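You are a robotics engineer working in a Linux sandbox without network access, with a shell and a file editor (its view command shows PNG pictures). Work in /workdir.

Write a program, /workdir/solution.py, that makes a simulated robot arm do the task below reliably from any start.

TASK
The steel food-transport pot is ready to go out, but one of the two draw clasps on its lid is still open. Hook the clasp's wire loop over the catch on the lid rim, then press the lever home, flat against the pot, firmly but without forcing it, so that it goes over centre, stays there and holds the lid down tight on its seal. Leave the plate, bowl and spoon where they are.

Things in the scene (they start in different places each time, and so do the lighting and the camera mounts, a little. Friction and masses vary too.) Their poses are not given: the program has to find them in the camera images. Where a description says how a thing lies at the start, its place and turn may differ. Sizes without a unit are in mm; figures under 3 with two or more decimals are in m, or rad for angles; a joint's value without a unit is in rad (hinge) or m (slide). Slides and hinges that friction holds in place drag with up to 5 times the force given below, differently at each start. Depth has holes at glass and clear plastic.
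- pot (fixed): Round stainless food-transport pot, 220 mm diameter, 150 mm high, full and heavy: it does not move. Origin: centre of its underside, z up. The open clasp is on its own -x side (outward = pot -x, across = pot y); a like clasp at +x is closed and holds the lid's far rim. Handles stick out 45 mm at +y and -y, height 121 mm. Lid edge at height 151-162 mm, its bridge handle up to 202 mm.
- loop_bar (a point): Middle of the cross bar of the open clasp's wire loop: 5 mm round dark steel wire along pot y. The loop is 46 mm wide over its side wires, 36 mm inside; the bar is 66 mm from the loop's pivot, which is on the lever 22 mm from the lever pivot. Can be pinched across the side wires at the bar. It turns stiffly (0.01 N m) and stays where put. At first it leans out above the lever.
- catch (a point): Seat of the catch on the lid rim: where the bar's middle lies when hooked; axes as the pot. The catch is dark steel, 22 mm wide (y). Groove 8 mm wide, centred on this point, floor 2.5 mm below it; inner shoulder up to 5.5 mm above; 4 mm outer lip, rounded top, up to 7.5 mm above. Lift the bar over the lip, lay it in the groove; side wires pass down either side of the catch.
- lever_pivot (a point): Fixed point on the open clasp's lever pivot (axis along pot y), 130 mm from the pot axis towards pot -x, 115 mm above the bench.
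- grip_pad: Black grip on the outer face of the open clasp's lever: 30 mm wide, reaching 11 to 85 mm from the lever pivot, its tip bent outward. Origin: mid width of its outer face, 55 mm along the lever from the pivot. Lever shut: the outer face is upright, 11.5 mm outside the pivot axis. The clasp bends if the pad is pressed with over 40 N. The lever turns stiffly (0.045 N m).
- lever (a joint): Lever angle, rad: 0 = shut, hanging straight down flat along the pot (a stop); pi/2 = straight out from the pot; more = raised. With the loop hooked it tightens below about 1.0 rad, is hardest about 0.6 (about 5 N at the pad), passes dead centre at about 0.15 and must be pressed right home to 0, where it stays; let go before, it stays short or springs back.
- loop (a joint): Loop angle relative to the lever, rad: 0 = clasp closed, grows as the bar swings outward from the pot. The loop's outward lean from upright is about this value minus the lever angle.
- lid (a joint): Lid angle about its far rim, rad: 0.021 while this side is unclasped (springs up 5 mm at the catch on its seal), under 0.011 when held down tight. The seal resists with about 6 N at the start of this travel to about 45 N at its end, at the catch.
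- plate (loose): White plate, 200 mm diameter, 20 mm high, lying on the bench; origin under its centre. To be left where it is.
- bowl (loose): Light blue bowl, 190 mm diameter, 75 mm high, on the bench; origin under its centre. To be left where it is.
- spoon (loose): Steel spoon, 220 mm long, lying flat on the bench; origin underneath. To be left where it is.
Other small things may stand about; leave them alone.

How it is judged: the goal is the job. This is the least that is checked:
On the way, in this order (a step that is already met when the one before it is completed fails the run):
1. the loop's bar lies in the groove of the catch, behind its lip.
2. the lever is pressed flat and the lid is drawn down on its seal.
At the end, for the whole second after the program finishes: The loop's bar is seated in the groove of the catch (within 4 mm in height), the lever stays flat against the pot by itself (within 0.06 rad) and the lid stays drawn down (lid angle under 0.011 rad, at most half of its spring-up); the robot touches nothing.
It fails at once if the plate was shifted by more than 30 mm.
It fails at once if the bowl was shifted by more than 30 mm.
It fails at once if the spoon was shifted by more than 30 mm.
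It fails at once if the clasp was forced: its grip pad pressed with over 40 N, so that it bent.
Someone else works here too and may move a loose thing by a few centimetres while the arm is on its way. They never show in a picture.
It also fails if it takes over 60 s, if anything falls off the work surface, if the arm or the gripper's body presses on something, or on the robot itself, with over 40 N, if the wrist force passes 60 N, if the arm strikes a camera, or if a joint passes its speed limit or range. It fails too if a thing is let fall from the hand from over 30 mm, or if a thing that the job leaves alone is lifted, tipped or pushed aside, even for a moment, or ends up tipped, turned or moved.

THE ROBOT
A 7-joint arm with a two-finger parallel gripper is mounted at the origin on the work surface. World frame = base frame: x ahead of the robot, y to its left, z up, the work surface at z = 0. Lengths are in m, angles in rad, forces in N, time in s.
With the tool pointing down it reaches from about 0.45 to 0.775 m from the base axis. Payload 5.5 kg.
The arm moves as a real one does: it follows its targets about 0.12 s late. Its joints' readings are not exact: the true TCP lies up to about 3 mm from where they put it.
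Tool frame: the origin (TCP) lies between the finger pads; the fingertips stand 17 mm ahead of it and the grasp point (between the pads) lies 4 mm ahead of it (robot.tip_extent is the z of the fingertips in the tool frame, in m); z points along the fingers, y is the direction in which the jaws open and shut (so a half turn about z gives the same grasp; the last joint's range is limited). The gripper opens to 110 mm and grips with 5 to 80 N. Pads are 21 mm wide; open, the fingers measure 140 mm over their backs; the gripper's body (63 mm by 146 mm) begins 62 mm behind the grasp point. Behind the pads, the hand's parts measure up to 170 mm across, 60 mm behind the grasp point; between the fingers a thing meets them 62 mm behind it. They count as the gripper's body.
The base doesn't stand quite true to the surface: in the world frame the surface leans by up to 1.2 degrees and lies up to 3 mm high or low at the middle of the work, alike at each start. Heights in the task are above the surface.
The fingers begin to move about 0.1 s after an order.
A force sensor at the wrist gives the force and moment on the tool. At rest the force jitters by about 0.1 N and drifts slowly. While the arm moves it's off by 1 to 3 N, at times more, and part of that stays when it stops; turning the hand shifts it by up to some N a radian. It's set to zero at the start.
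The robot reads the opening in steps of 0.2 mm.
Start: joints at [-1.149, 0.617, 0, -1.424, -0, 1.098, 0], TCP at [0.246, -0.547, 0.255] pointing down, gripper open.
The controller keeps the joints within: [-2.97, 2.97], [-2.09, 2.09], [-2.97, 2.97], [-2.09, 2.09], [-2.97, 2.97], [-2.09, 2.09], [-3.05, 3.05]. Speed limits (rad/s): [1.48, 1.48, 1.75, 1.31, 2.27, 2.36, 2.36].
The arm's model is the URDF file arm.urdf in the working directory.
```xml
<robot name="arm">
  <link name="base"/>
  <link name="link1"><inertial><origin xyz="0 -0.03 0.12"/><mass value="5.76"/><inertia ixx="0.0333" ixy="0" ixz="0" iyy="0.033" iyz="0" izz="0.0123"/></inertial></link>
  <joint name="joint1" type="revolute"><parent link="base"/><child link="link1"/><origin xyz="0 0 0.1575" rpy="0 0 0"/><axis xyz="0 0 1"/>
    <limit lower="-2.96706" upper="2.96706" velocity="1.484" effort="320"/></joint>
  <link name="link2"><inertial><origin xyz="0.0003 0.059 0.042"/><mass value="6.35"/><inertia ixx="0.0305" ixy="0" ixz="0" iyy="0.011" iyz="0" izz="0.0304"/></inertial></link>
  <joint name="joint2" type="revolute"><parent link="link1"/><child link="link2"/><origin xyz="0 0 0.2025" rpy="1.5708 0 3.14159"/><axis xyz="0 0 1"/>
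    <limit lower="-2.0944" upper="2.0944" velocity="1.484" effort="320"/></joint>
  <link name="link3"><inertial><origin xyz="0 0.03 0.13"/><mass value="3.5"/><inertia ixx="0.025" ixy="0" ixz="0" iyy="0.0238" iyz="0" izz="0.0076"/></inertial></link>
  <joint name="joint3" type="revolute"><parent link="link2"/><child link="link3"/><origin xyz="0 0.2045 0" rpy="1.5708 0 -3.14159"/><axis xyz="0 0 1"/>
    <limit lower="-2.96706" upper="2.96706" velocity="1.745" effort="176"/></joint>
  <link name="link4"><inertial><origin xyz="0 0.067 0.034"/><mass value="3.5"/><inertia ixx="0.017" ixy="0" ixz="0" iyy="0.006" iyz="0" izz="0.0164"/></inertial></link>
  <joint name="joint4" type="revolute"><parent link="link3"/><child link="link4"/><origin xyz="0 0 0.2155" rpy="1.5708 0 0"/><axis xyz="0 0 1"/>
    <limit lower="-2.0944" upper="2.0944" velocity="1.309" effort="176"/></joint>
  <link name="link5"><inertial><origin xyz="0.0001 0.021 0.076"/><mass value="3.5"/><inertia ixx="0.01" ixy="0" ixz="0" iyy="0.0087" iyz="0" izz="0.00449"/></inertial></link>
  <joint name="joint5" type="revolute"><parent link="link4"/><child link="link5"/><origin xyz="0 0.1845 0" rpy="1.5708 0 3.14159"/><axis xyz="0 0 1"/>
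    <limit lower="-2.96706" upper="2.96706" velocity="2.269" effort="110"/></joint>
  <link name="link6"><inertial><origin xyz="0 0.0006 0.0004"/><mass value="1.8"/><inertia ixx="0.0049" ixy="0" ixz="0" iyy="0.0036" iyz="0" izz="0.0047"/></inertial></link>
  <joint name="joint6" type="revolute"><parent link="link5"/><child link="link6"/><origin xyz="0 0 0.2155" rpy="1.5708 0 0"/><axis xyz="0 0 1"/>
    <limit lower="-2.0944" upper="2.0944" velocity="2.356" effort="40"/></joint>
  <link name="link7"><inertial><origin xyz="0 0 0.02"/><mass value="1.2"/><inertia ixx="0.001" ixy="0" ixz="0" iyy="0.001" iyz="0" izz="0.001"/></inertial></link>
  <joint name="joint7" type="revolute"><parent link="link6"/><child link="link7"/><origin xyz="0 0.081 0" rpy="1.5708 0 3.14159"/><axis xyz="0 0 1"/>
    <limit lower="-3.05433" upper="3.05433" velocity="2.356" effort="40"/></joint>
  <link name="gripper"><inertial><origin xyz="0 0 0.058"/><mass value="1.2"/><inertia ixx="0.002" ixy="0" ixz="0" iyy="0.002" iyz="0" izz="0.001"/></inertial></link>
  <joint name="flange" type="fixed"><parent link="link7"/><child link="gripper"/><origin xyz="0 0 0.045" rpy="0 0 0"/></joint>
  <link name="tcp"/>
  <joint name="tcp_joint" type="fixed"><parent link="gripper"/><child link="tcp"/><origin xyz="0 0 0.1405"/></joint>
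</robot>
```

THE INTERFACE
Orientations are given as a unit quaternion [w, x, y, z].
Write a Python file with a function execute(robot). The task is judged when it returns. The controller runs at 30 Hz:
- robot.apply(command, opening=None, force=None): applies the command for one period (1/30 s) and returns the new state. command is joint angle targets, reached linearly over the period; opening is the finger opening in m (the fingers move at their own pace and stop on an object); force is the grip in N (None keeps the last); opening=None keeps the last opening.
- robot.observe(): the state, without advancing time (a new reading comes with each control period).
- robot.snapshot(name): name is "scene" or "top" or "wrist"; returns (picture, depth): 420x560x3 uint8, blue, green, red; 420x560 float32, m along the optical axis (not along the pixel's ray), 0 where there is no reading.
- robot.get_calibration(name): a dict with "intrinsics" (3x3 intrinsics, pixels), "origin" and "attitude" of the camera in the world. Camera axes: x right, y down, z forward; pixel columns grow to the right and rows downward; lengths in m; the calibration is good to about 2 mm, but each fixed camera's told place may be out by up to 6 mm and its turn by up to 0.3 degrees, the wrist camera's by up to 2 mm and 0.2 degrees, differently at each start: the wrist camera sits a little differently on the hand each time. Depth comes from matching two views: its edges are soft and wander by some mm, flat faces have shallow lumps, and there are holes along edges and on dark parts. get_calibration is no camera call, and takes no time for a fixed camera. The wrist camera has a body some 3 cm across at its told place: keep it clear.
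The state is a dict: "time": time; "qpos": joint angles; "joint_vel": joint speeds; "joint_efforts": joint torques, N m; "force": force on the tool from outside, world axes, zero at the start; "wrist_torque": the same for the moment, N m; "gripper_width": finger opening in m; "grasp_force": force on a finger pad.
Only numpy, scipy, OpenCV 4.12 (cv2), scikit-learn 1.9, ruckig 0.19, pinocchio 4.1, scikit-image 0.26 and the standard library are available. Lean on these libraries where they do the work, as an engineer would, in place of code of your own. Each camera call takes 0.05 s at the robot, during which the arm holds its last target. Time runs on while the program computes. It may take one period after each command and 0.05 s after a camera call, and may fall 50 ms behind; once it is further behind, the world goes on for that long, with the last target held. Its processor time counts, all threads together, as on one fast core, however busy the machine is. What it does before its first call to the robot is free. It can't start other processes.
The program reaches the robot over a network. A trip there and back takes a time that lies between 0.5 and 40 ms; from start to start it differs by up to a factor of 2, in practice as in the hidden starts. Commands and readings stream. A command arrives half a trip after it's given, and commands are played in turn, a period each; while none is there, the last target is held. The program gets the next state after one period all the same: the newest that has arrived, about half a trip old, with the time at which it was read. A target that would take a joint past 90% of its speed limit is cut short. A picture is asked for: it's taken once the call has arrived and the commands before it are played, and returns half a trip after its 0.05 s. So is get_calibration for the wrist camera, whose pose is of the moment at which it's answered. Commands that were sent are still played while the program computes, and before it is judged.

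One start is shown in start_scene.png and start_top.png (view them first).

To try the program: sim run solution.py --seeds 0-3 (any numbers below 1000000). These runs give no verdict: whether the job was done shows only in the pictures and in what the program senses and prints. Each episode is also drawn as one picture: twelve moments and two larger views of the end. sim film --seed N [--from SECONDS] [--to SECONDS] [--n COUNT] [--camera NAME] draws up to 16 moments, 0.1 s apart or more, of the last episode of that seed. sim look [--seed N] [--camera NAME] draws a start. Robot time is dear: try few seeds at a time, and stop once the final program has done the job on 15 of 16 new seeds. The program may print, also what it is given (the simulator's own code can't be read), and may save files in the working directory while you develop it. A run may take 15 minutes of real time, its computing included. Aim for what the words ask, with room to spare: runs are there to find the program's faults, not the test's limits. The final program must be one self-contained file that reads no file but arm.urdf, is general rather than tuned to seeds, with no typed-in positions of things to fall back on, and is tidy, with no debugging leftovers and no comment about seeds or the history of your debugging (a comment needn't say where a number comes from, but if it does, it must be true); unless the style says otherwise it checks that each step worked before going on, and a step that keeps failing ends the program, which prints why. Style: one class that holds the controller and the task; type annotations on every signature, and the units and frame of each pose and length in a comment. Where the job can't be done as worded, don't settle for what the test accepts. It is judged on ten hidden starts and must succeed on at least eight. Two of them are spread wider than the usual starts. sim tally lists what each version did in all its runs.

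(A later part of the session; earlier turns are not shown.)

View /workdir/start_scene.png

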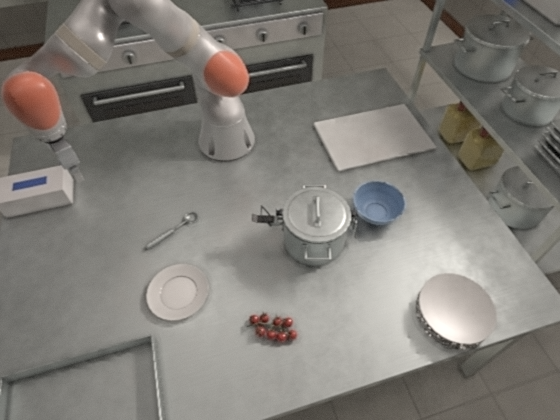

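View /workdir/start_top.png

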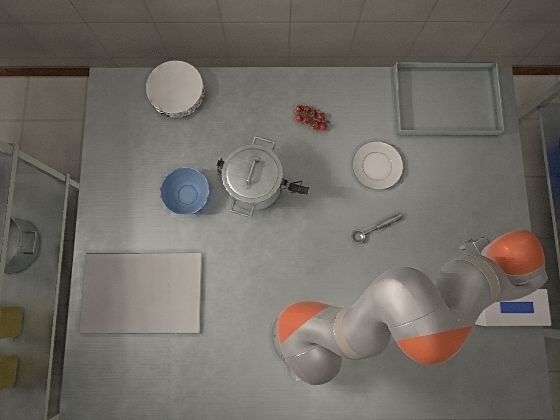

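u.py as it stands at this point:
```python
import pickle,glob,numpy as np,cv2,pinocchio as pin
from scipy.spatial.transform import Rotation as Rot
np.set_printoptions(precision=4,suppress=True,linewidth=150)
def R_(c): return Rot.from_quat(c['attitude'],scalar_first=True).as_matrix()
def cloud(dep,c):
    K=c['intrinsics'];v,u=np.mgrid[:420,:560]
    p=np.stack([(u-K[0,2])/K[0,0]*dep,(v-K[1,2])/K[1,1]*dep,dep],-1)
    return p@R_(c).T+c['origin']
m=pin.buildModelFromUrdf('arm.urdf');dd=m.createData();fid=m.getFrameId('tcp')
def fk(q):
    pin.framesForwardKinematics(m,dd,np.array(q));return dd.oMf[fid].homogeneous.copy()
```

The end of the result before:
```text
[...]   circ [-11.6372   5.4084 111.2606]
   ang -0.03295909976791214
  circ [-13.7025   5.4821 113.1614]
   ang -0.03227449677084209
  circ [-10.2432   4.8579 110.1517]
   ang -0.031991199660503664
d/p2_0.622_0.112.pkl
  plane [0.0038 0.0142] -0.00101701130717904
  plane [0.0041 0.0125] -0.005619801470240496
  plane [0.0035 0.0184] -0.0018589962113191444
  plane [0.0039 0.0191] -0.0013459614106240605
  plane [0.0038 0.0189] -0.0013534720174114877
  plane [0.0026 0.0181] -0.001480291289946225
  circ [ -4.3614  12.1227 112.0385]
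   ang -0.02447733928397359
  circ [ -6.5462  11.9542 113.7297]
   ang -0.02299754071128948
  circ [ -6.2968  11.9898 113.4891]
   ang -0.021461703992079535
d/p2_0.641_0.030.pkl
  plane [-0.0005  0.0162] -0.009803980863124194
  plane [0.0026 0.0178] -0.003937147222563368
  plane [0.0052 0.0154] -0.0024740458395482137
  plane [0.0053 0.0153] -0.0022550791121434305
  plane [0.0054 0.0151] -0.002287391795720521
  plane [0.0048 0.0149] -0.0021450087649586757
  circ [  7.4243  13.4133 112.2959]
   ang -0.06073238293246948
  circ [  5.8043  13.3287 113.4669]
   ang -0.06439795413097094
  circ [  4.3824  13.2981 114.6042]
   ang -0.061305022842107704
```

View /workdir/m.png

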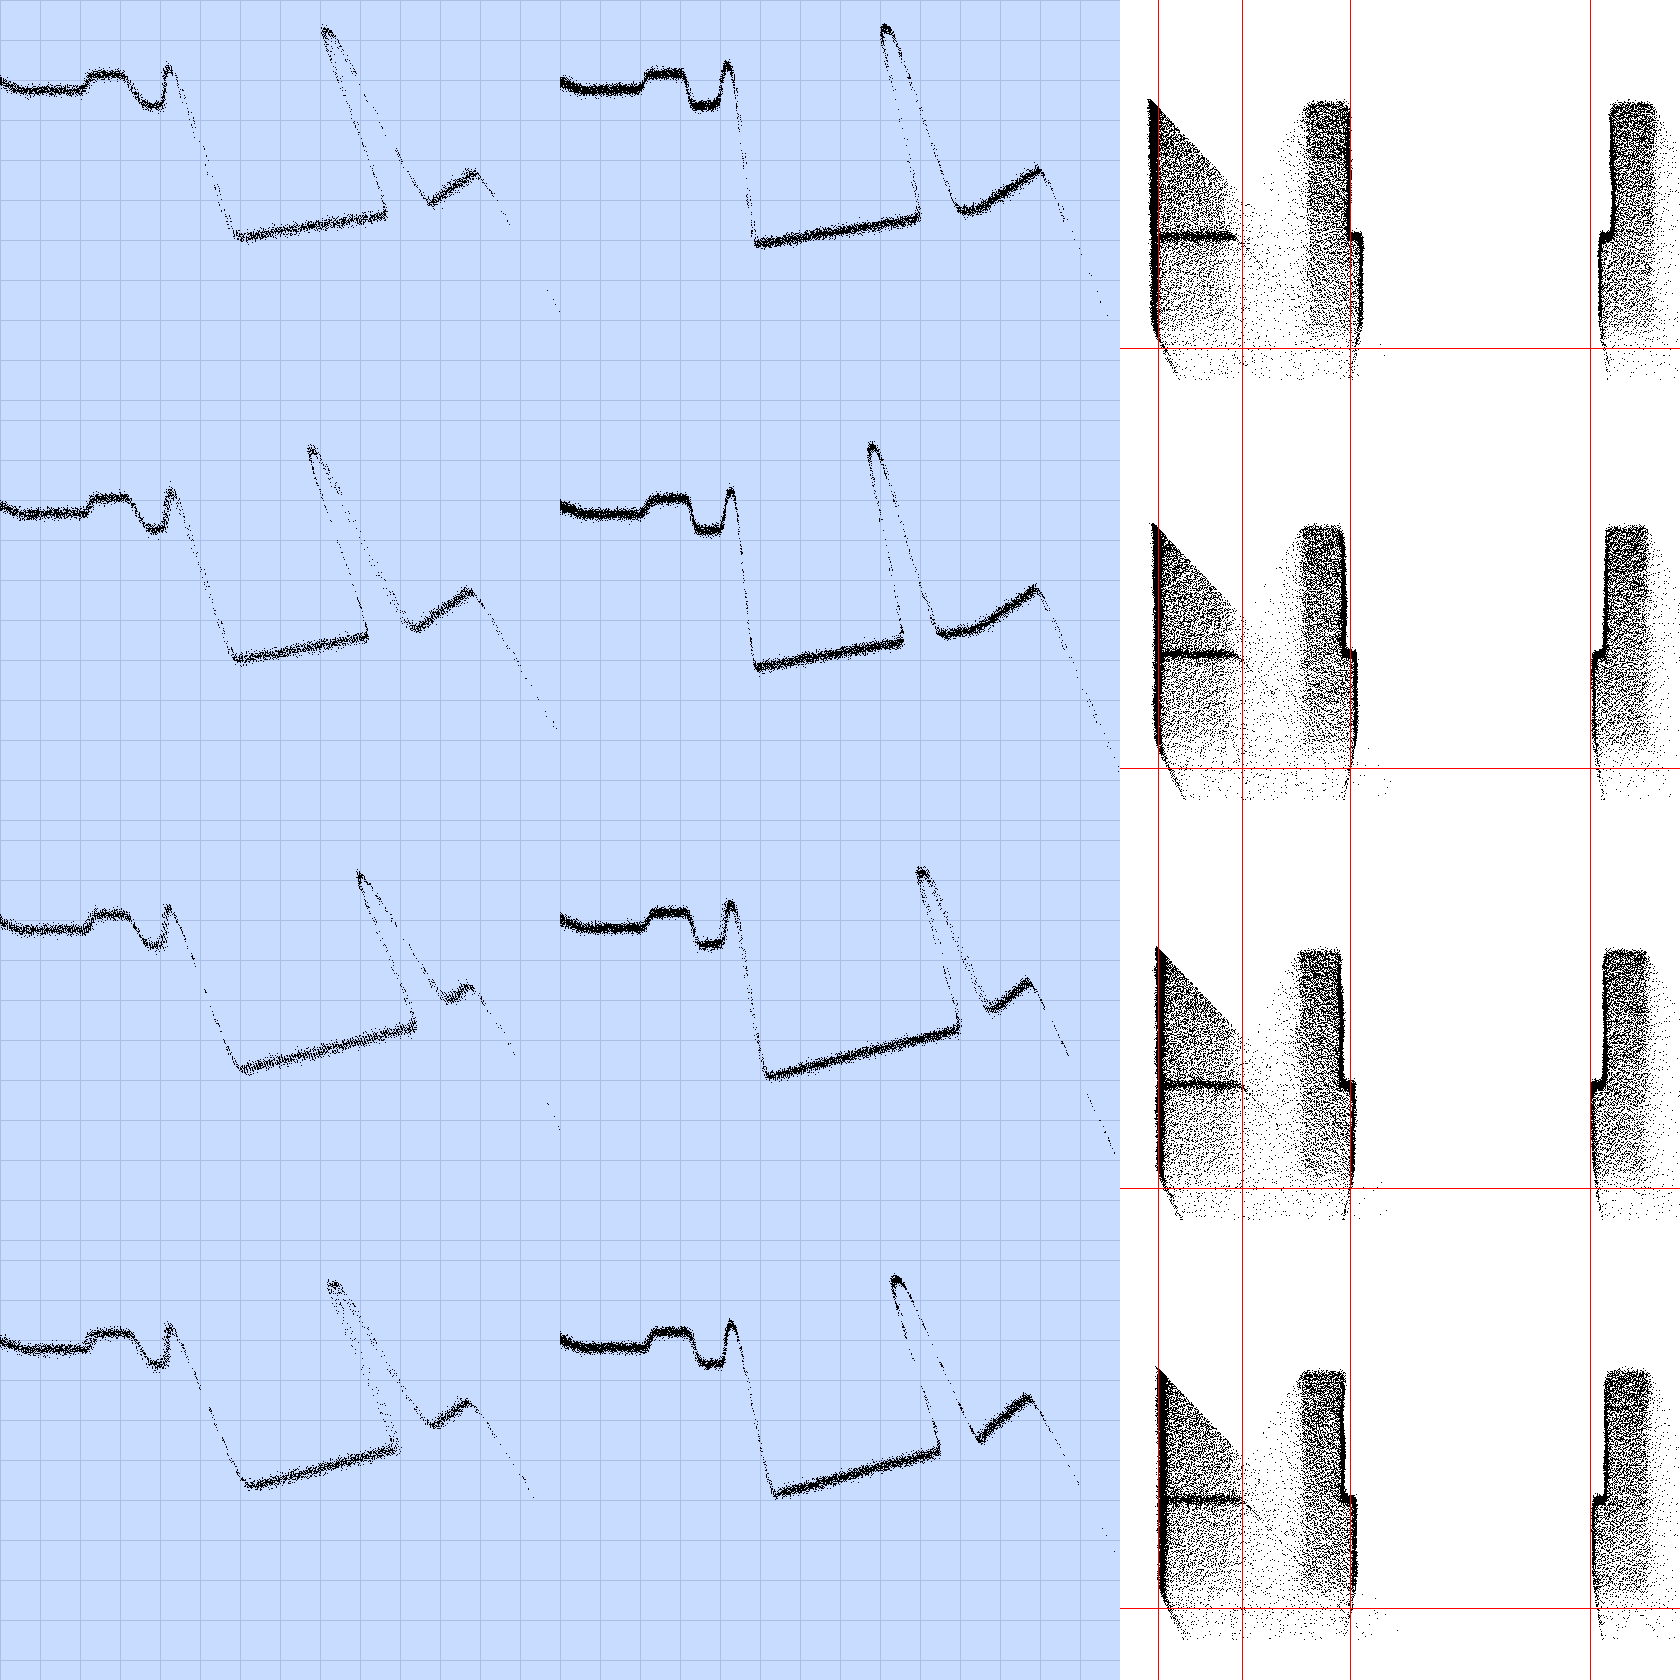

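```bash
cd /workdir; cat > solution.py <<'E'
"""Close the open draw clasp of a food-transport pot.

The arm finds the pot with a fixed camera and measures the clasp with the wrist camera. It pinches
the wire loop, lays the bar in the groove of the catch, and presses the lever home with its shut
fingertips. Each step is checked with the wrist camera before the next begins.

Units are m, rad, N and s throughout. Poses are 4x4 matrices. Frames:
  world    the robot's base frame.
  tool     origin at the TCP, z along the fingers, y along the jaws' travel, camera on the -x side.
  pot      origin at the centre of the pot's underside, x outward through the open clasp, z up.
  section  the pot frame's (x, z) plane, in which the clasp moves.
The hand's "tilt" leans the wrist outward from upright, its "roll" leans it towards pot -y.
"""
from __future__ import annotations

from typing import Any, Iterable

import numpy as np
import pinocchio as pin
from scipy import ndimage, optimize
from scipy.spatial import cKDTree
from scipy.spatial.transform import Rotation

# Arm
PERIOD = 1 / 30                                                      # s
JOINT_RANGE = np.array([2.97, 2.09, 2.97, 2.09, 2.97, 2.09, 3.05])   # rad, either way
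JOINT_SPEED = np.array([1.48, 1.48, 1.75, 1.31, 2.27, 2.36, 2.36])   # rad/s
MIN_ELBOW_BEND = 0.35       # rad, keeps the arm off its stretched singularity
FINGER_HALF_WIDTH = 0.0105  # m, tool x

# Shape of the pot and its clasp
LID_RADIUS = 0.112                   # m, as the depth camera sees it
PIVOT = np.array([0.130, 0.115])     # m, section: the lever's pivot
SEAT = np.array([0.126, 0.1653])     # m, section: the catch's seat with the lid sprung up
CRANK = 0.022                        # m, lever pivot to loop pivot
LOOP_LENGTH = 0.066                  # m, loop pivot to bar
LOOP_WIDTH = 0.046                   # m, over the side wires
WIRE_RADIUS = 0.0025                 # m
SHOULDER_HEIGHT = 0.0055             # m above the seat
PAD_OFFSET = 0.0115                  # m, lever axis to the grip pad's face
# m, (along the lever, out of its face) from the pivot: the grip pad with its bent tip
PAD_OUTLINE = np.array([[0.014, PAD_OFFSET], [0.066, PAD_OFFSET], [0.081, 0.0185]])
# m, section, from the seat: lid rim, shoulder, groove and lip
CATCH_OUTLINE = 1e-3 * np.array([[-26, 1.5], [-14.5, 1.5], [-14.5, 5.5], [-4, 5.5], [-4, -2.5],
                                 [4, -2.5], [4, 5.5], [5, 7.2], [7, 7.2], [8, 5.5]])

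# The job
PINCH_POINT = np.array([-0.0025, 0.0, 0.009])   # m, tool: where the bar is held
PINCH_OPENING = 0.066                           # m
PINCH_FORCE = 30.0                              # N
STAGING = np.array([0.010, 0.0145])             # m, section, from the seat: bar clear of the lip
PRESS_ARM = 0.055                               # m along the lever, where the pad is pressed
HOME_FORCE = 16.0                               # N on the pad with the lever on its stop
FORCE_LIMIT = 28.0                              # N, any move that meets more is stopped
ATTEMPTS = 3


class ClaspCloser:
    """Arm controller, perception and task sequence."""

    def __init__(self, robot: Any) -> None:
        self.robot = robot
        self.model = pin.buildModelFromUrdf("arm.urdf")
        self.data = self.model.createData()
        self.tcp = self.model.getFrameId("tcp")
        self.state = robot.observe()
        self.target = np.array(self.state["qpos"])   # rad, last joint command
        self.force_zero = np.zeros(3)                # N, world
        self.camera_shift = np.zeros(3)              # m, tool: true less told wrist camera place
        self.pot = np.eye(4)                         # pose of the pot frame in the world
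        self.lookout = np.eye(4)                     # tool pose in the world for viewing the clasp

    # ------------------------------------------------------------------ kinematics

    def forward(self, joints: np.ndarray) -> np.ndarray:
        """Tool pose in the world for joint angles (rad)."""
        pin.framesForwardKinematics(self.model, self.data, np.asarray(joints))
        return self.data.oMf[self.tcp].homogeneous.copy()

    def inverse(self, pose: np.ndarray, guess: np.ndarray) -> np.ndarray | None:
        """Joint angles (rad) near the guess for a tool pose in the world; None if out of reach."""
        joints = guess.copy()
        for _ in range(60):
            now = self.forward(joints)
            error = np.r_[pose[:3, 3] - now[:3, 3], pin.log3(pose[:3, :3] @ now[:3, :3].T)]
            if np.abs(error).max() < 1e-6:
                usable = np.all(np.abs(joints) < JOINT_RANGE - 0.05) and joints[3] < -MIN_ELBOW_BEND
                return joints if usable else None
            jacobian = pin.computeFrameJacobian(self.model, self.data, joints, self.tcp,
                                                pin.LOCAL_WORLD_ALIGNED)
            step = jacobian.T @ np.linalg.solve(jacobian @ jacobian.T + 1e-5 * np.eye(6), error)
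            joints += step * min(1.0, 0.2 / np.abs(step).max())
        return None

    def hand_pose(self, place: np.ndarray, tilt: float, roll: float = 0.0,
                  tool_point: np.ndarray | tuple[float, float, float] = (0, 0, 0)) -> np.ndarray:
        """Tool pose in the world that puts tool_point (m, tool) at place (m, section)."""
        pose = np.eye(4)
        pose[:3, :3] = Rotation.from_euler("XY", [roll, tilt]).as_matrix() @ np.diag([1, -1, -1])
        pose[:3, 3] = np.array([place[0], 0.0, place[1]]) - pose[:3, :3] @ tool_point
        return self.pot @ pose

    @staticmethod
    def backed_off(pose: np.ndarray, distance: float) -> np.ndarray:
        """The tool pose (world) drawn back along the fingers by distance (m)."""
        result = pose.copy()
        result[:3, 3] -= distance * pose[:3, 2]
        return result

    def plan(self, poses: list[np.ndarray]) -> np.ndarray | None:
        """Joint path (rad) in even steps along straight lines through tool poses (world)."""
        corners = [self.forward(self.target), *poses]
        turns = [pin.log3(b[:3, :3] @ a[:3, :3].T) for a, b in zip(corners, corners[1:])]
        lengths = [np.linalg.norm(b[:3, 3] - a[:3, 3]) + 0.1 * np.linalg.norm(turn) + 1e-9
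                   for a, b, turn in zip(corners, corners[1:], turns)]
        marks = np.r_[0.0, np.cumsum(lengths)]
        path = [self.target]
        for mark in np.linspace(0, marks[-1], 3 + int(marks[-1] / 0.002))[1:]:
            leg = min(np.searchsorted(marks, mark), len(poses)) - 1
            share = (mark - marks[leg]) / lengths[leg]
            pose = (1 - share) * corners[leg] + share * corners[leg + 1]
            pose[:3, :3] = pin.exp3(share * turns[leg]) @ corners[leg][:3, :3]
            joints = self.inverse(pose, path[-1])
            if joints is None:
                return None
            path.append(joints)
        return np.array(path)

    def first_reachable(self, options: Iterable[list[np.ndarray]], what: str) -> list[np.ndarray]:
        """The first list of tool poses (world) that the arm can follow from where it is."""
        for poses in options:
            if self.plan(poses) is not None:
                return poses
        raise RuntimeError(f"the arm cannot reach {what}")

    # ------------------------------------------------------------------ motion

    def command(self, joints: np.ndarray) -> None:
        """Send joint targets (rad) for one period."""
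        self.target = joints
        self.state = self.robot.apply(joints)

    def wait(self, duration: float) -> None:
        """Hold still for duration (s)."""
        for _ in range(round(duration / PERIOD)):
            self.command(self.target)

    def set_jaws(self, opening: float, force: float = PINCH_FORCE) -> None:
        """Order a finger opening (m) and grip (N) without waiting for the fingers."""
        self.state = self.robot.apply(self.target, opening, force)

    def wait_for_jaws(self) -> None:
        """Hold still until the fingers have stopped."""
        self.wait(0.2)
        for _ in range(15):
            before = self.state["gripper_width"]
            self.wait(0.13)
            if abs(self.state["gripper_width"] - before) < 0.0003:
                return

    def tare(self) -> None:
        """Let the arm settle and take the present wrist force as zero."""
        self.wait(0.25)
        readings = []
        for _ in range(4):
            self.command(self.target)
            readings.append(self.state["force"])
        self.force_zero = np.mean(readings, axis=0)

    def force(self) -> np.ndarray:
        """Force on the tool (N, pot axes) since the last tare."""
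        return (self.state["force"] - self.force_zero) @ self.pot[:3, :3]

    def follow(self, path: np.ndarray, duration: float, limit: float = FORCE_LIMIT) -> bool:
        """Play a joint path (rad) in at least duration (s); False if limit (N) stopped it."""
        steepest = np.max(np.abs(np.diff(path, axis=0)) / JOINT_SPEED) * (len(path) - 1)
        steps = int(max(duration, 0.3, np.pi / 2 * steepest / 0.6) / PERIOD) + 1
        marks = np.linspace(0, 1, len(path))
        for share in (1 - np.cos(np.linspace(0, np.pi, steps + 1)[1:])) / 2:
            self.command(np.array([np.interp(share, marks, column) for column in path.T]))
            if np.linalg.norm(self.force()) > limit:
                self.command(np.array(self.state["qpos"]))
                return False
        return True

    def move(self, poses: list[np.ndarray], speed: float, limit: float = FORCE_LIMIT) -> bool:
        """Pass through tool poses (world) at a mean speed (m/s); False if limit (N) stopped it."""
        path = self.plan(poses)
        if path is None:
            raise RuntimeError("the arm cannot reach along the path")
        places = np.array([pose[:3, 3] for pose in [self.forward(self.target), *poses]])
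        return self.follow(path, np.linalg.norm(np.diff(places, axis=0), axis=1).sum() / speed, limit)

    def travel(self, poses: list[np.ndarray], speed: float = 0.12) -> None:
        """Pass through tool poses (world) at a mean speed (m/s) where nothing should be touched."""
        if not self.move(poses, speed):
            raise RuntimeError("the hand met an obstacle")

    # ------------------------------------------------------------------ perception

    def cloud(self, camera: str) -> tuple[np.ndarray, np.ndarray]:
        """Point per pixel (m, world, NaN in holes) and the camera's place (m, world)."""
        _, depth = self.robot.snapshot(camera)
        calibration = self.robot.get_calibration(camera)
        origin = np.array(calibration["origin"])
        if camera == "wrist":
            origin += self.forward(self.state["qpos"])[:3, :3] @ self.camera_shift
        turn = Rotation.from_quat(calibration["attitude"], scalar_first=True).as_matrix()
        rows, columns = np.indices(depth.shape)
        pixels = np.dstack([columns, rows, np.ones_like(rows)])
        rays = pixels @ (turn @ np.linalg.inv(calibration["intrinsics"])).T
        return origin + rays * np.where(depth > 0, depth, np.nan)[..., None], origin

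    def to_pot(self, points: np.ndarray) -> np.ndarray:
        """Points (m) from the world to the pot frame."""
        return (points - self.pot[:3, 3]) @ self.pot[:3, :3]

    def shift_pot(self, offset: Iterable[float], turn: float = 0.0) -> None:
        """Move the pot frame by offset (m, pot), then turn it (rad) about its own z."""
        change = np.eye(4)
        change[:3, :3] = Rotation.from_euler("z", turn).as_matrix()
        change[:3, 3] = list(offset)
        self.pot = self.pot @ change

    @staticmethod
    def fit_bench(points: np.ndarray) -> np.ndarray:
        """Plane z = a x + b y + c (m, world) of the bench in a cloud (m, world), as (a, b, c)."""
        points = points[::3, ::3].reshape(-1, 3)
        reach = np.hypot(points[:, 0], points[:, 1])
        points = points[(np.abs(points[:, 2]) < 0.04) & (reach > 0.25) & (reach < 0.95)]
        if len(points) < 500:
            raise RuntimeError("the bench is not in view")
        design = np.c_[points[:, :2], np.ones(len(points))]
        keep = np.ones(len(points), bool)
        for band in (0.015, 0.010, 0.006, 0.004, 0.004, 0.004):
            plane = np.linalg.lstsq(design[keep], points[keep, 2], rcond=None)[0]
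            keep = np.abs(design @ plane - points[:, 2]) < band
        return plane

    def stand_pot(self, centre: np.ndarray, outward: np.ndarray, bench: np.ndarray) -> None:
        """Stand the pot frame on the bench plane at centre (m, world xy), x along outward (xy)."""
        up = np.r_[-bench[:2], 1.0]
        across = np.cross(up, np.r_[outward, 0.0])
        axes = np.c_[np.cross(across, up), across, up]
        self.pot[:3, :3] = axes / np.linalg.norm(axes, axis=0)
        self.pot[:3, 3] = np.r_[centre, bench @ np.r_[centre, 1.0]]

    def find_pot(self, camera: str) -> bool:
        """Place the pot frame roughly from a fixed camera: a lid-sized disc and a lever beside it."""
        points, _ = self.cloud(camera)
        bench = self.fit_bench(points)
        flat = points[..., :2]
        height = points[..., 2] - flat @ bench[:2] - bench[2]
        reach = np.linalg.norm(flat, axis=-1)
        lid_high = (height > 0.145) & (height < 0.215) & (reach > 0.25) & (reach < 0.95)
        labels, count = ndimage.label(ndimage.binary_opening(ndimage.binary_closing(lid_high),
                                                             iterations=4))
        blobs = [flat[lid_high & (labels == label)] for label in range(1, count + 1)]
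        discs = [blob for blob in blobs if len(blob) > 200 and np.allclose(
            2 * np.sqrt(np.linalg.eigvalsh(np.cov(blob.T))), LID_RADIUS, atol=0.025)]
        if not discs:
            return False
        centre = max(discs, key=len).mean(axis=0)
        radius = np.linalg.norm(flat - centre, axis=-1)
        spokes = flat[(radius > 0.168) & (radius < 0.23) & (height > 0.085) & (height < 0.2)] - centre
        if len(spokes) < 15:
            return False
        spokes /= np.linalg.norm(spokes, axis=1, keepdims=True)
        alike = spokes @ spokes.T
        densest = np.argmax((alike > np.cos(0.12)).sum(axis=1))
        self.stand_pot(centre, spokes[alike[densest] > np.cos(0.25)].mean(axis=0), bench)
        return True

    def calibrate_on_fingers(self) -> None:
        """Find the wrist camera's offset in tool x and y from where it sees the finger pads."""
        tool = self.forward(self.state["qpos"])
        points = (self.cloud("wrist")[0].reshape(-1, 3) - tool[:3, 3]) @ tool[:3, :3]
        x, y, z = points[(points[:, 2] > -0.006) & (points[:, 2] < 0.008)].T
        beyond_pad = np.abs(y) - self.state["gripper_width"] / 2
        pads = (np.abs(x) < 0.006) & (np.abs(beyond_pad) < 0.005)
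        flanks = (np.abs(x + FINGER_HALF_WIDTH) < 0.005) & (np.abs(beyond_pad - 0.009) < 0.003)
        if min(np.sum(pads & (y > 0)), np.sum(pads & (y < 0)), flanks.sum()) > 30:
            middle = (np.median(y[pads & (y > 0)]) + np.median(y[pads & (y < 0)])) / 2
            self.camera_shift -= [np.median(x[flanks]) + FINGER_HALF_WIDTH, middle, 0.0]

    def refine_pot(self) -> None:
        """Refine the pot frame from the lid's outline and the lever, seen by the wrist camera."""
        world, _ = self.cloud("wrist")
        self.stand_pot(self.pot[:2, 3], self.pot[:2, 0], self.fit_bench(world))
        points = self.to_pot(world)
        lid = (points[..., 2] > 0.158) & (points[..., 2] < 0.215)
        solid = ndimage.binary_fill_holes(lid | ndimage.binary_closing(lid))
        rim = points[lid & ~ndimage.binary_erosion(solid, border_value=1)][:, :2]
        rim = rim[(np.abs(np.linalg.norm(rim, axis=1) - LID_RADIUS) < 0.03) & (np.abs(rim[:, 1]) > 0.03)]
        if len(rim) < 100:
            raise RuntimeError("the lid's rim is not in view")
        fit = optimize.least_squares(lambda centre: np.linalg.norm(rim - centre, axis=1) - LID_RADIUS,
                                     np.zeros(2), loss="soft_l1", f_scale=0.001)
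        self.shift_pot([*fit.x, 0.0])
        x, y, z = self.to_pot(world).reshape(-1, 3).T
        lever = (x > 0.145) & (x < 0.23) & (np.abs(y) < 0.06) & (z > 0.09) & (z < 0.21)
        if np.median(np.abs(fit.fun)) > 0.003 or lever.sum() < 300:
            raise RuntimeError("what the wrist camera sees is not the pot with its open clasp")
        self.shift_pot([0, 0, 0], np.arctan2(y[lever].mean(), x[lever].mean()))

    def view_clasp(self) -> tuple[np.ndarray, np.ndarray]:
        """Wrist camera points around the clasp (m, pot) and the camera's place (m, section)."""
        self.wait(0.35)
        world, origin = self.cloud("wrist")
        points = self.to_pot(world).reshape(-1, 3)
        x, y, z = points.T
        near = (x > 0.09) & (x < 0.25) & (np.abs(y) < 0.03) & (z > 0.025) & (z < 0.215)
        return points[near], self.to_pot(origin)[::2]

    @staticmethod
    def outline_tree(corners: np.ndarray) -> cKDTree:
        """Nearest-point search on the polyline through corners (m, any plane)."""
        return cKDTree(np.vstack([np.linspace(a, b, 2 + int(np.linalg.norm(b - a) / 1e-4))
                                  for a, b in zip(corners, corners[1:])]))

    def measure_seat(self, points: np.ndarray) -> np.ndarray:
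        """Seat of the empty catch (m, pot), from a fit of its outline to points (m, pot)."""
        section = points[np.abs(points[:, 1]) < 0.007][:, ::2] - SEAT
        section = section[(section[:, 0] > -0.022) & (section[:, 0] < 0.010)
                          & (section[:, 1] > -0.008) & (section[:, 1] < 0.011)][::3]
        if len(section) < 100:
            raise RuntimeError("the catch is not in view")
        outline = self.outline_tree(CATCH_OUTLINE)
        fit = optimize.minimize(
            lambda mm: np.mean(np.minimum(1e3 * outline.query(section - 1e-3 * mm)[0], 1.5) ** 2),
            np.zeros(2), method="Nelder-Mead",
            options={"initial_simplex": [[-2, -1], [2, -1], [0, 2]], "xatol": 0.05, "fatol": 1e-3})
        seat = SEAT + 1e-3 * fit.x
        x, y, z = (points - [seat[0], 0.0, seat[1]]).T
        shoulder = (np.abs(x + 0.009) < 0.003) & (np.abs(z - SHOULDER_HEIGHT) < 0.002) & (np.abs(y) < 0.018)
        if fit.fun > 1.0 or shoulder.sum() < 50:
            raise RuntimeError("the catch's outline was not recognised")
        return np.array([seat[0], np.percentile(y[shoulder], [10, 90]).mean(), seat[1]])

    def measure_lever(self, points: np.ndarray) -> float:
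        """Lever angle (rad) at which the grip pad's outline covers the most points (m, pot)."""
        section = points[np.abs(points[:, 1]) < 0.010][:, ::2] - PIVOT
        section = section[section[:, 0] > 0.006]
        radius = np.linalg.norm(section, axis=1)
        outline = self.outline_tree(PAD_OUTLINE).data
        outline_radius = np.linalg.norm(outline, axis=1)
        angles = np.arctan2(section[:, 0], -section[:, 1]) - np.interp(
            radius, outline_radius, np.arctan2(outline[:, 1], outline[:, 0]))
        angles = angles[(radius > 0.03) & (radius < outline_radius[-1]) & (angles < 2.2)]
        if len(angles) < 30:
            raise RuntimeError("the lever is not in view")
        counts, edges = np.histogram(angles, np.arange(-0.3, 2.21, 0.01))
        peak = edges[np.argmax(ndimage.gaussian_filter1d(counts.astype(float), 2))]
        return float(np.median(angles[np.abs(angles - peak) < 0.05]))

    def measure_bar(self, points: np.ndarray, eye: np.ndarray, lever: float) -> np.ndarray:
        """Axis of the loop's bar (m, section) in points (m, pot) seen from eye (m, section)."""
        points = points[np.abs(points[:, 1]) < 0.018]
        section = points[:, ::2]
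        x, z = (section - SEAT).T
        on_lid = (x < -0.008) & (z < 0.004)
        on_catch = (x < 0.014) & (z < 0.0105) & (np.abs(points[:, 1]) < 0.014)
        over_lever = (section - PIVOT) @ [np.cos(lever), np.sin(lever)] > 0.023
        from_hinge = np.linalg.norm(section - self.on_lever(lever, CRANK, 0.0), axis=1)
        section = section[over_lever & ~on_lid & ~on_catch & (np.abs(from_hinge - LOOP_LENGTH) < 0.008)]
        if len(section) < 30:
            raise RuntimeError("the loop's bar is not in view")
        # Soft depth edges trail away from the camera, so only the nearest points are the wire.
        distance = np.linalg.norm(section - eye, axis=1)
        crest = np.median(section[distance < np.percentile(distance, 5) + 0.002], axis=0)
        return crest + 0.8 * WIRE_RADIUS * (crest - eye) / np.linalg.norm(crest - eye)

    @staticmethod
    def surface_height(points: np.ndarray, outward: float, half_width: float) -> float:
        """Height over SEAT (m) of the catch's top, in a strip outward (m) of it; points: m, pot."""
        x, y, z = (points - [SEAT[0], 0.0, SEAT[1]]).T
        strip = (np.abs(x - outward) < half_width) & (np.abs(y) < 0.008) & (z > -0.015)
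        if strip.sum() < 10:
            raise RuntimeError("the top of the catch is not in view")
        return float(np.median(z[strip]))

    def lid_drop(self, points: np.ndarray) -> float:
        """How far (m) the lid is drawn down at the catch, from points (m, pot)."""
        return SHOULDER_HEIGHT - self.surface_height(points, -0.009, 0.002)

    def bar_in_groove(self, points: np.ndarray) -> bool:
        """Whether points (m, pot) show the bar lying in the groove, behind the lip."""
        top = self.surface_height(points, 0.0, 0.002) + self.lid_drop(points)
        self.log(f"top of the groove's contents {1e3 * top:.1f} mm over the seat")
        return abs(top - WIRE_RADIUS) < 0.0028

    # ------------------------------------------------------------------ clasp geometry

    @staticmethod
    def on_lever(lever: float, along: float, out: float) -> np.ndarray:
        """Point (m, section) along the lever and out of its face (m) at a lever angle (rad)."""
        sin, cos = np.sin(lever), np.cos(lever)
        return PIVOT + along * np.array([sin, -cos]) + out * np.array([cos, sin])

    @staticmethod
    def linkage_angles(bar: np.ndarray) -> np.ndarray:
        """Lever angle and the loop's outward lean (rad) that put the bar at a place (m, section)."""
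        x, z = bar - PIVOT
        span = np.hypot(x, z)
        corner = np.arccos(np.clip((CRANK**2 + span**2 - LOOP_LENGTH**2) / (2 * CRANK * span), -1, 1))
        lever = np.pi - np.arctan2(x, z) - corner
        return np.array([lever, np.arctan2(x - CRANK * np.sin(lever), z + CRANK * np.cos(lever))])

    def bar_swing(self, start: np.ndarray, end: np.ndarray) -> list[np.ndarray]:
        """Bar places (m, section) from start to end (m, section) with the least lever travel."""
        return [self.on_lever(lever, CRANK, 0.0) + LOOP_LENGTH * np.array([np.sin(lean), np.cos(lean)])
                for lever, lean in np.linspace(self.linkage_angles(start), self.linkage_angles(end), 10)]

    # ------------------------------------------------------------------ task

    def log(self, message: str) -> None:
        print(f"{self.state['time']:5.1f} s  {message}")

    def survey(self) -> np.ndarray:
        """Find the pot, anchor the pot frame on the catch and leave the hand at the lookout."""
        if not any(self.find_pot(camera) for camera in ("top", "scene", "top")):
            raise RuntimeError("no pot with an open clasp was found")
        self.calibrate_on_fingers()
        bearing = np.arctan2(self.pot[1, 3], self.pot[0, 3]) - 0.2
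        wrist = (bearing - np.arctan2(self.pot[1, 0], self.pot[0, 0])) % (2 * np.pi) - np.pi
        elbow_up = np.array([bearing, 0.7, 0.0, -1.3, 0.0, 1.1, wrist])
        overviews = (self.inverse(self.hand_pose(np.array([0.125, 0.29]), tilt), elbow_up)
                     for tilt in (0.15, 0.0, -0.15, -0.3))
        overview = next((joints for joints in overviews if joints is not None), None)
        if overview is None:
            raise RuntimeError("the arm cannot reach over the pot")
        if not self.follow(np.array([self.target, overview]), 2.0):
            raise RuntimeError("the hand met an obstacle on its way to the pot")
        self.tare()
        self.refine_pot()
        options = ([self.hand_pose(np.array([0.180, 0.235]), tilt)] for tilt in (0.3, 0.15, 0.0, -0.15, -0.3))
        self.lookout = self.first_reachable(options, "a view of the clasp")[0]
        self.travel([self.lookout])
        seat = self.measure_seat(self.view_clasp()[0])
        self.shift_pot(seat - [SEAT[0], 0.0, SEAT[1]])
        self.log(f"pot at {np.round(self.pot[:3, 3], 3)} m, clasp towards "
                 f"{np.arctan2(self.pot[1, 0], self.pot[0, 0]):.2f} rad")

    def pinch_route(self, bar: np.ndarray, first_tilt: float, last_tilt: float) -> list[np.ndarray]:
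        """Tool poses (world): over the bar (m, section), on it, and on to the staging place."""
        places = [bar]
        if bar[0] < SEAT[0] + 0.015:   # by the catch: straight up first
            places.append(np.array([bar[0], SEAT[1] + STAGING[1]]))
        places += self.bar_swing(places[-1], SEAT + STAGING)[1:]
        poses = [self.hand_pose(place, tilt, tool_point=PINCH_POINT)
                 for place, tilt in zip(places, np.linspace(first_tilt, last_tilt, len(places)))]
        return [self.backed_off(poses[0], 0.025), *poses]

    def lay_bar(self) -> None:
        """With the bar held at the staging place, measure it and the seat, and lay it in."""
        points, eye = self.view_clasp()
        seat = self.measure_seat(points)[::2]
        bar = self.measure_bar(points, eye, self.linkage_angles(SEAT + STAGING)[0])
        self.log(f"bar held {np.round(1e3 * (bar - seat), 1)} mm from the seat")
        if np.linalg.norm(bar - seat - STAGING) > 0.008:
            self.log("the bar slipped in the fingers")
            return
        held = self.forward(self.state["qpos"])
        over, down = held.copy(), held.copy()
        over[:3, 3] += self.pot[:3, :3:2] @ (seat + [0.0, STAGING[1] - 0.001] - bar)
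        down[:3, 3] += self.pot[:3, :3:2] @ (seat - bar)
        if self.move([over], 0.02) and self.move([down], 0.01):
            self.wait(0.3)
        self.log(f"bar laid down with {np.round(self.force(), 1)} N")

    def hook_loop(self, bar: np.ndarray) -> None:
        """Pinch the loop at its bar (m, section), hook it on the catch and return to the lookout."""
        tilts = ((0.25, 0.25), (0.1, 0.25), (-0.05, 0.15), (-0.2, 0.05), (-0.3, -0.05))
        above, grasp, *swing = self.first_reachable(
            (self.pinch_route(bar, *pair) for pair in tilts), "the loop")
        self.set_jaws(PINCH_OPENING)
        self.travel([above])
        self.travel([grasp], 0.05)
        self.tare()
        self.set_jaws(0.0)
        self.wait_for_jaws()
        self.log(f"pinched at {1e3 * self.state['gripper_width']:.1f} mm with {np.round(self.force(), 1)} N")
        if abs(self.state["gripper_width"] - LOOP_WIDTH) > 0.004:
            self.log("the fingers missed the loop")
        elif not self.move(swing, 0.03):
            self.log("the loop would not swing to the catch")
        else:
            self.lay_bar()
        self.set_jaws(PINCH_OPENING)
        self.wait_for_jaws()
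        self.travel([self.backed_off(self.forward(self.target), 0.035), self.lookout], 0.08)

    def press_route(self, lever: float, tilt: float, roll: float) -> list[np.ndarray]:
        """Tool poses (world) that take the fingertips' inner edge round with the lever (rad)."""
        edge = np.array([-FINGER_HALF_WIDTH, 0.0, self.robot.tip_extent])   # m, tool
        clear = self.on_lever(lever, PRESS_ARM, PAD_OFFSET + 0.015)
        places = [np.array([clear[0], 0.19]), clear]
        places += [self.on_lever(angle, PRESS_ARM, PAD_OFFSET) for angle in np.linspace(lever, 0.1, 16)]
        return [self.hand_pose(place, tilt, roll, edge) for place in places]

    def press_lever(self, lever: float) -> None:
        """Press the lever from its angle (rad) onto its stop and return to the lookout."""
        to_base = np.sign(self.pot[:3, 1] @ self.pot[:3, 3])
        leans = ((0.45, 0.0), (0.35, 0.0), (0.35, 0.2 * to_base), (0.35, 0.4 * to_base), (0.35, 0.6 * to_base))
        above, clear, *arc = self.first_reachable(
            (self.press_route(lever, *lean) for lean in leans), "the lever")
        self.set_jaws(0.0, 20.0)
        self.wait_for_jaws()
        self.travel([above, clear])
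        self.tare()
        if self.move(arc, 0.03):
            self.push_home()
        away = self.forward(self.target)
        away[:3, 3] += 0.025 * self.pot[:3, 0]
        if not self.move([away], 0.05, 2 * FORCE_LIMIT):
            raise RuntimeError("the hand is caught on the lever")
        self.set_jaws(PINCH_OPENING)
        self.travel([above, self.lookout])

    def push_home(self) -> None:
        """Creep towards the pot until the lever's stop pushes back with HOME_FORCE."""
        pose = self.forward(self.target)
        start = pose[:3, 3].copy()
        for _ in range(round(5.0 / PERIOD)):
            shortfall = HOME_FORCE - self.force()[0]
            travelled = (start - pose[:3, 3]) @ self.pot[:3, 0]
            if shortfall < 0 or travelled > 0.013:
                break
            pose[:3, 3] -= np.clip(0.0004 * shortfall, 0.0015, 0.005) * PERIOD * self.pot[:3, 0]
            joints = self.inverse(pose, self.target)
            if joints is None:
                break
            self.command(joints)
        self.wait(0.2)
        self.log(f"lever pressed with {self.force()[0]:.1f} N")

    def run(self) -> None:
        """Look at the clasp and do whichever step it needs, until it is seen to be shut."""
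        self.survey()
        hooks = presses = 0
        while True:
            points, eye = self.view_clasp()
            lever, drop = self.measure_lever(points), self.lid_drop(points)
            self.log(f"lever at {lever:.3f} rad, lid down by {1e3 * drop:.1f} mm")
            if not self.bar_in_groove(points):
                if hooks == ATTEMPTS:
                    raise RuntimeError("the loop could not be hooked on the catch")
                hooks += 1
                self.hook_loop(self.measure_bar(points, eye, lever))
            elif lever > 0.05 or drop < 0.003:
                if presses == ATTEMPTS:
                    raise RuntimeError("the lever does not stay shut with the lid drawn down")
                presses += 1
                self.press_lever(lever)
            else:
                self.log("the clasp is shut and the lid is held down")
                return


def execute(robot: Any) -> None:
    try:
        ClaspCloser(robot).run()
    except RuntimeError as reason:
        print(f"Stopped: {reason}")
E
sed -i 's/def survey(self) -> np.ndarray:/def survey(self) -> None:/' solution.py
cat > dbg_tail.py <<'E'

import pickle,time,traceback
class Rec:
    def __init__(s,r): s.r=r;s.tip_extent=r.tip_extent;s.snaps=[];s.tr=[];s.c=None
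    def observe(s): return s.r.observe()
    def apply(s,q,*a):
        st=s.r.apply(q,*a);s.tr.append((np.array(q),st));return st
    def snapshot(s,n):
        s.last=s.r.snapshot(n);return s.last
    def get_calibration(s,n):
        c=s.r.get_calibration(n);s.snaps.append((n,s.last,c,s.c.state,s.c.pot.copy(),s.c.camera_shift.copy()));return c
def execute(robot):
    r=Rec(robot);c=ClaspCloser(r);r.c=c
    try: c.run()
    except Exception: print(traceback.format_exc())
    f=f'd/r_{time.time_ns()//10**6%10**8}.pkl';print(f,c.camera_shift*1e3)
    pickle.dump(dict(snaps=r.snaps,tr=r.tr,pot=c.pot),open(f,'wb'))
E
cat > off.py <<'E'
from u import *
from solution import *
import time
class Fake:
    tip_extent=.017
    def observe(s): return s.st
    def apply(s,*a): return s.st
    def snapshot(s,n): return s.v[0]
    def get_calibration(s,n): return s.v[1]
if __name__=='__main__':
  for f in sorted(glob.glob('d/p2*')):
    d=pickle.load(open(f,'rb'));r=Fake();r.st=d['s'];c=ClaspCloser(r)
    for n in('scene','top'): r.v=d[n];print(c.find_pot(n),c.pot[:3,3],c.pot[:2,0])
    r.v=d['wrist'];c.calibrate_on_fingers();print('shift',c.camera_shift*1e3)
    r.v=d['views'][0];r.st=c.state=r.v[2];c.refine_pot();print(c.pot[:3,3],c.pot[:2,0])
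    for v in d['views'][1:]:
        r.v=v;r.st=v[2];t=time.time();p,e=c.view_clasp();s=c.measure_seat(p);l=c.measure_lever(p);b=c.measure_bar(p,e,l)
        print(s*1e3,round(l,3),b*1e3,c.linkage_angles(b-s[::2]+SEAT),c.lid_drop(p)*1e3,time.time()-t)
E
python off.py
```

```text
True [0.5498 0.1941 0.0001] [-0.4259 -0.9046]
True [0.5271 0.1939 0.0125] [-0.2722 -0.9621]
shift [ 1.0853 -2.804   0.    ]
[0.5346 0.2    0.0002] [-0.295  -0.9554]
[126.1825  -0.8226 165.9702] 1.736 [172.3702 180.8295] [1.6784 0.3129] -0.5683902124328701 0.025903940200805664
[126.0123  -0.557  166.0072] 1.735 [172.1231 180.6976] [1.6693 0.3113] -0.650246276785121 0.02236008644104004
[126.5447  -0.8166 166.1912] 1.745 [172.1176 180.9771] [1.6657 0.3027] -0.8793157671217102 0.024049043655395508
True [ 0.5454  0.0477 -0.0118] [-0.1491 -0.9886]
True [ 0.5277  0.0342 -0.0088] [-0.0137 -0.9998]
shift [ 0.1852 -1.0638  0.    ]
[0.5335 0.0469 0.0003] [-0.0417 -0.999 ]
[127.8567  -0.4784 164.8401] 1.732 [169.4904 180.9684] [1.6772 0.2411] 0.5619433184284542 0.023957252502441406
[127.62    -0.54   164.8641] 1.733 [169.9672 181.002 ] [1.6861 0.2526] 0.6561630019760265 0.02231144905090332
[127.5207  -0.1012 164.8535] 1.738 [169.1997 181.0894] [1.6828 0.242 ] 0.6455161732524892 0.0241549015045166
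True [ 0.6497  0.1096 -0.0056] [ 0.0448 -0.9989]
True [ 0.6241  0.1114 -0.0004] [ 0.1744 -0.9846]
shift [-0.5176 -0.6705  0.    ]
[ 0.6334  0.1186 -0.0016] [ 0.1624 -0.9866]
[126.7439   0.1931 166.4164] 1.832 [180.9385 179.8672] [1.7664 0.4484] -1.0793409350723977 0.021323680877685547
[126.793   -0.0186 166.4836] 1.831 [180.6919 179.9161] [1.7583 0.4429] -1.1462467790592008 0.020261287689208984
[126.9923   0.3497 166.3474] 1.827 [181.0514 179.8402] [1.7652 0.4461] -0.9026289626081537 0.02212357521057129
True [ 0.6706  0.0238 -0.0042] [ 0.1653 -0.9861]
True [ 0.6424  0.0291 -0.0092] [ 0.3135 -0.9494]
shift [-0.7376 -1.1433  0.    ]
[ 0.6569  0.0276 -0.0024] [ 0.2631 -0.9647]
[126.764   -0.9434 166.606 ] 1.842 [174.0916 183.0798] [1.7756 0.3364] -1.1976294816818025 0.019958019256591797
[126.774   -0.539  166.5602] 1.841 [174.2443 182.9663] [1.7747 0.3386] -1.2064255587519774 0.01976490020751953
[126.741   -0.066  166.5752] 1.847 [173.535  182.9806] [1.763 0.327] -1.306939367692583 0.02252793312072754
```

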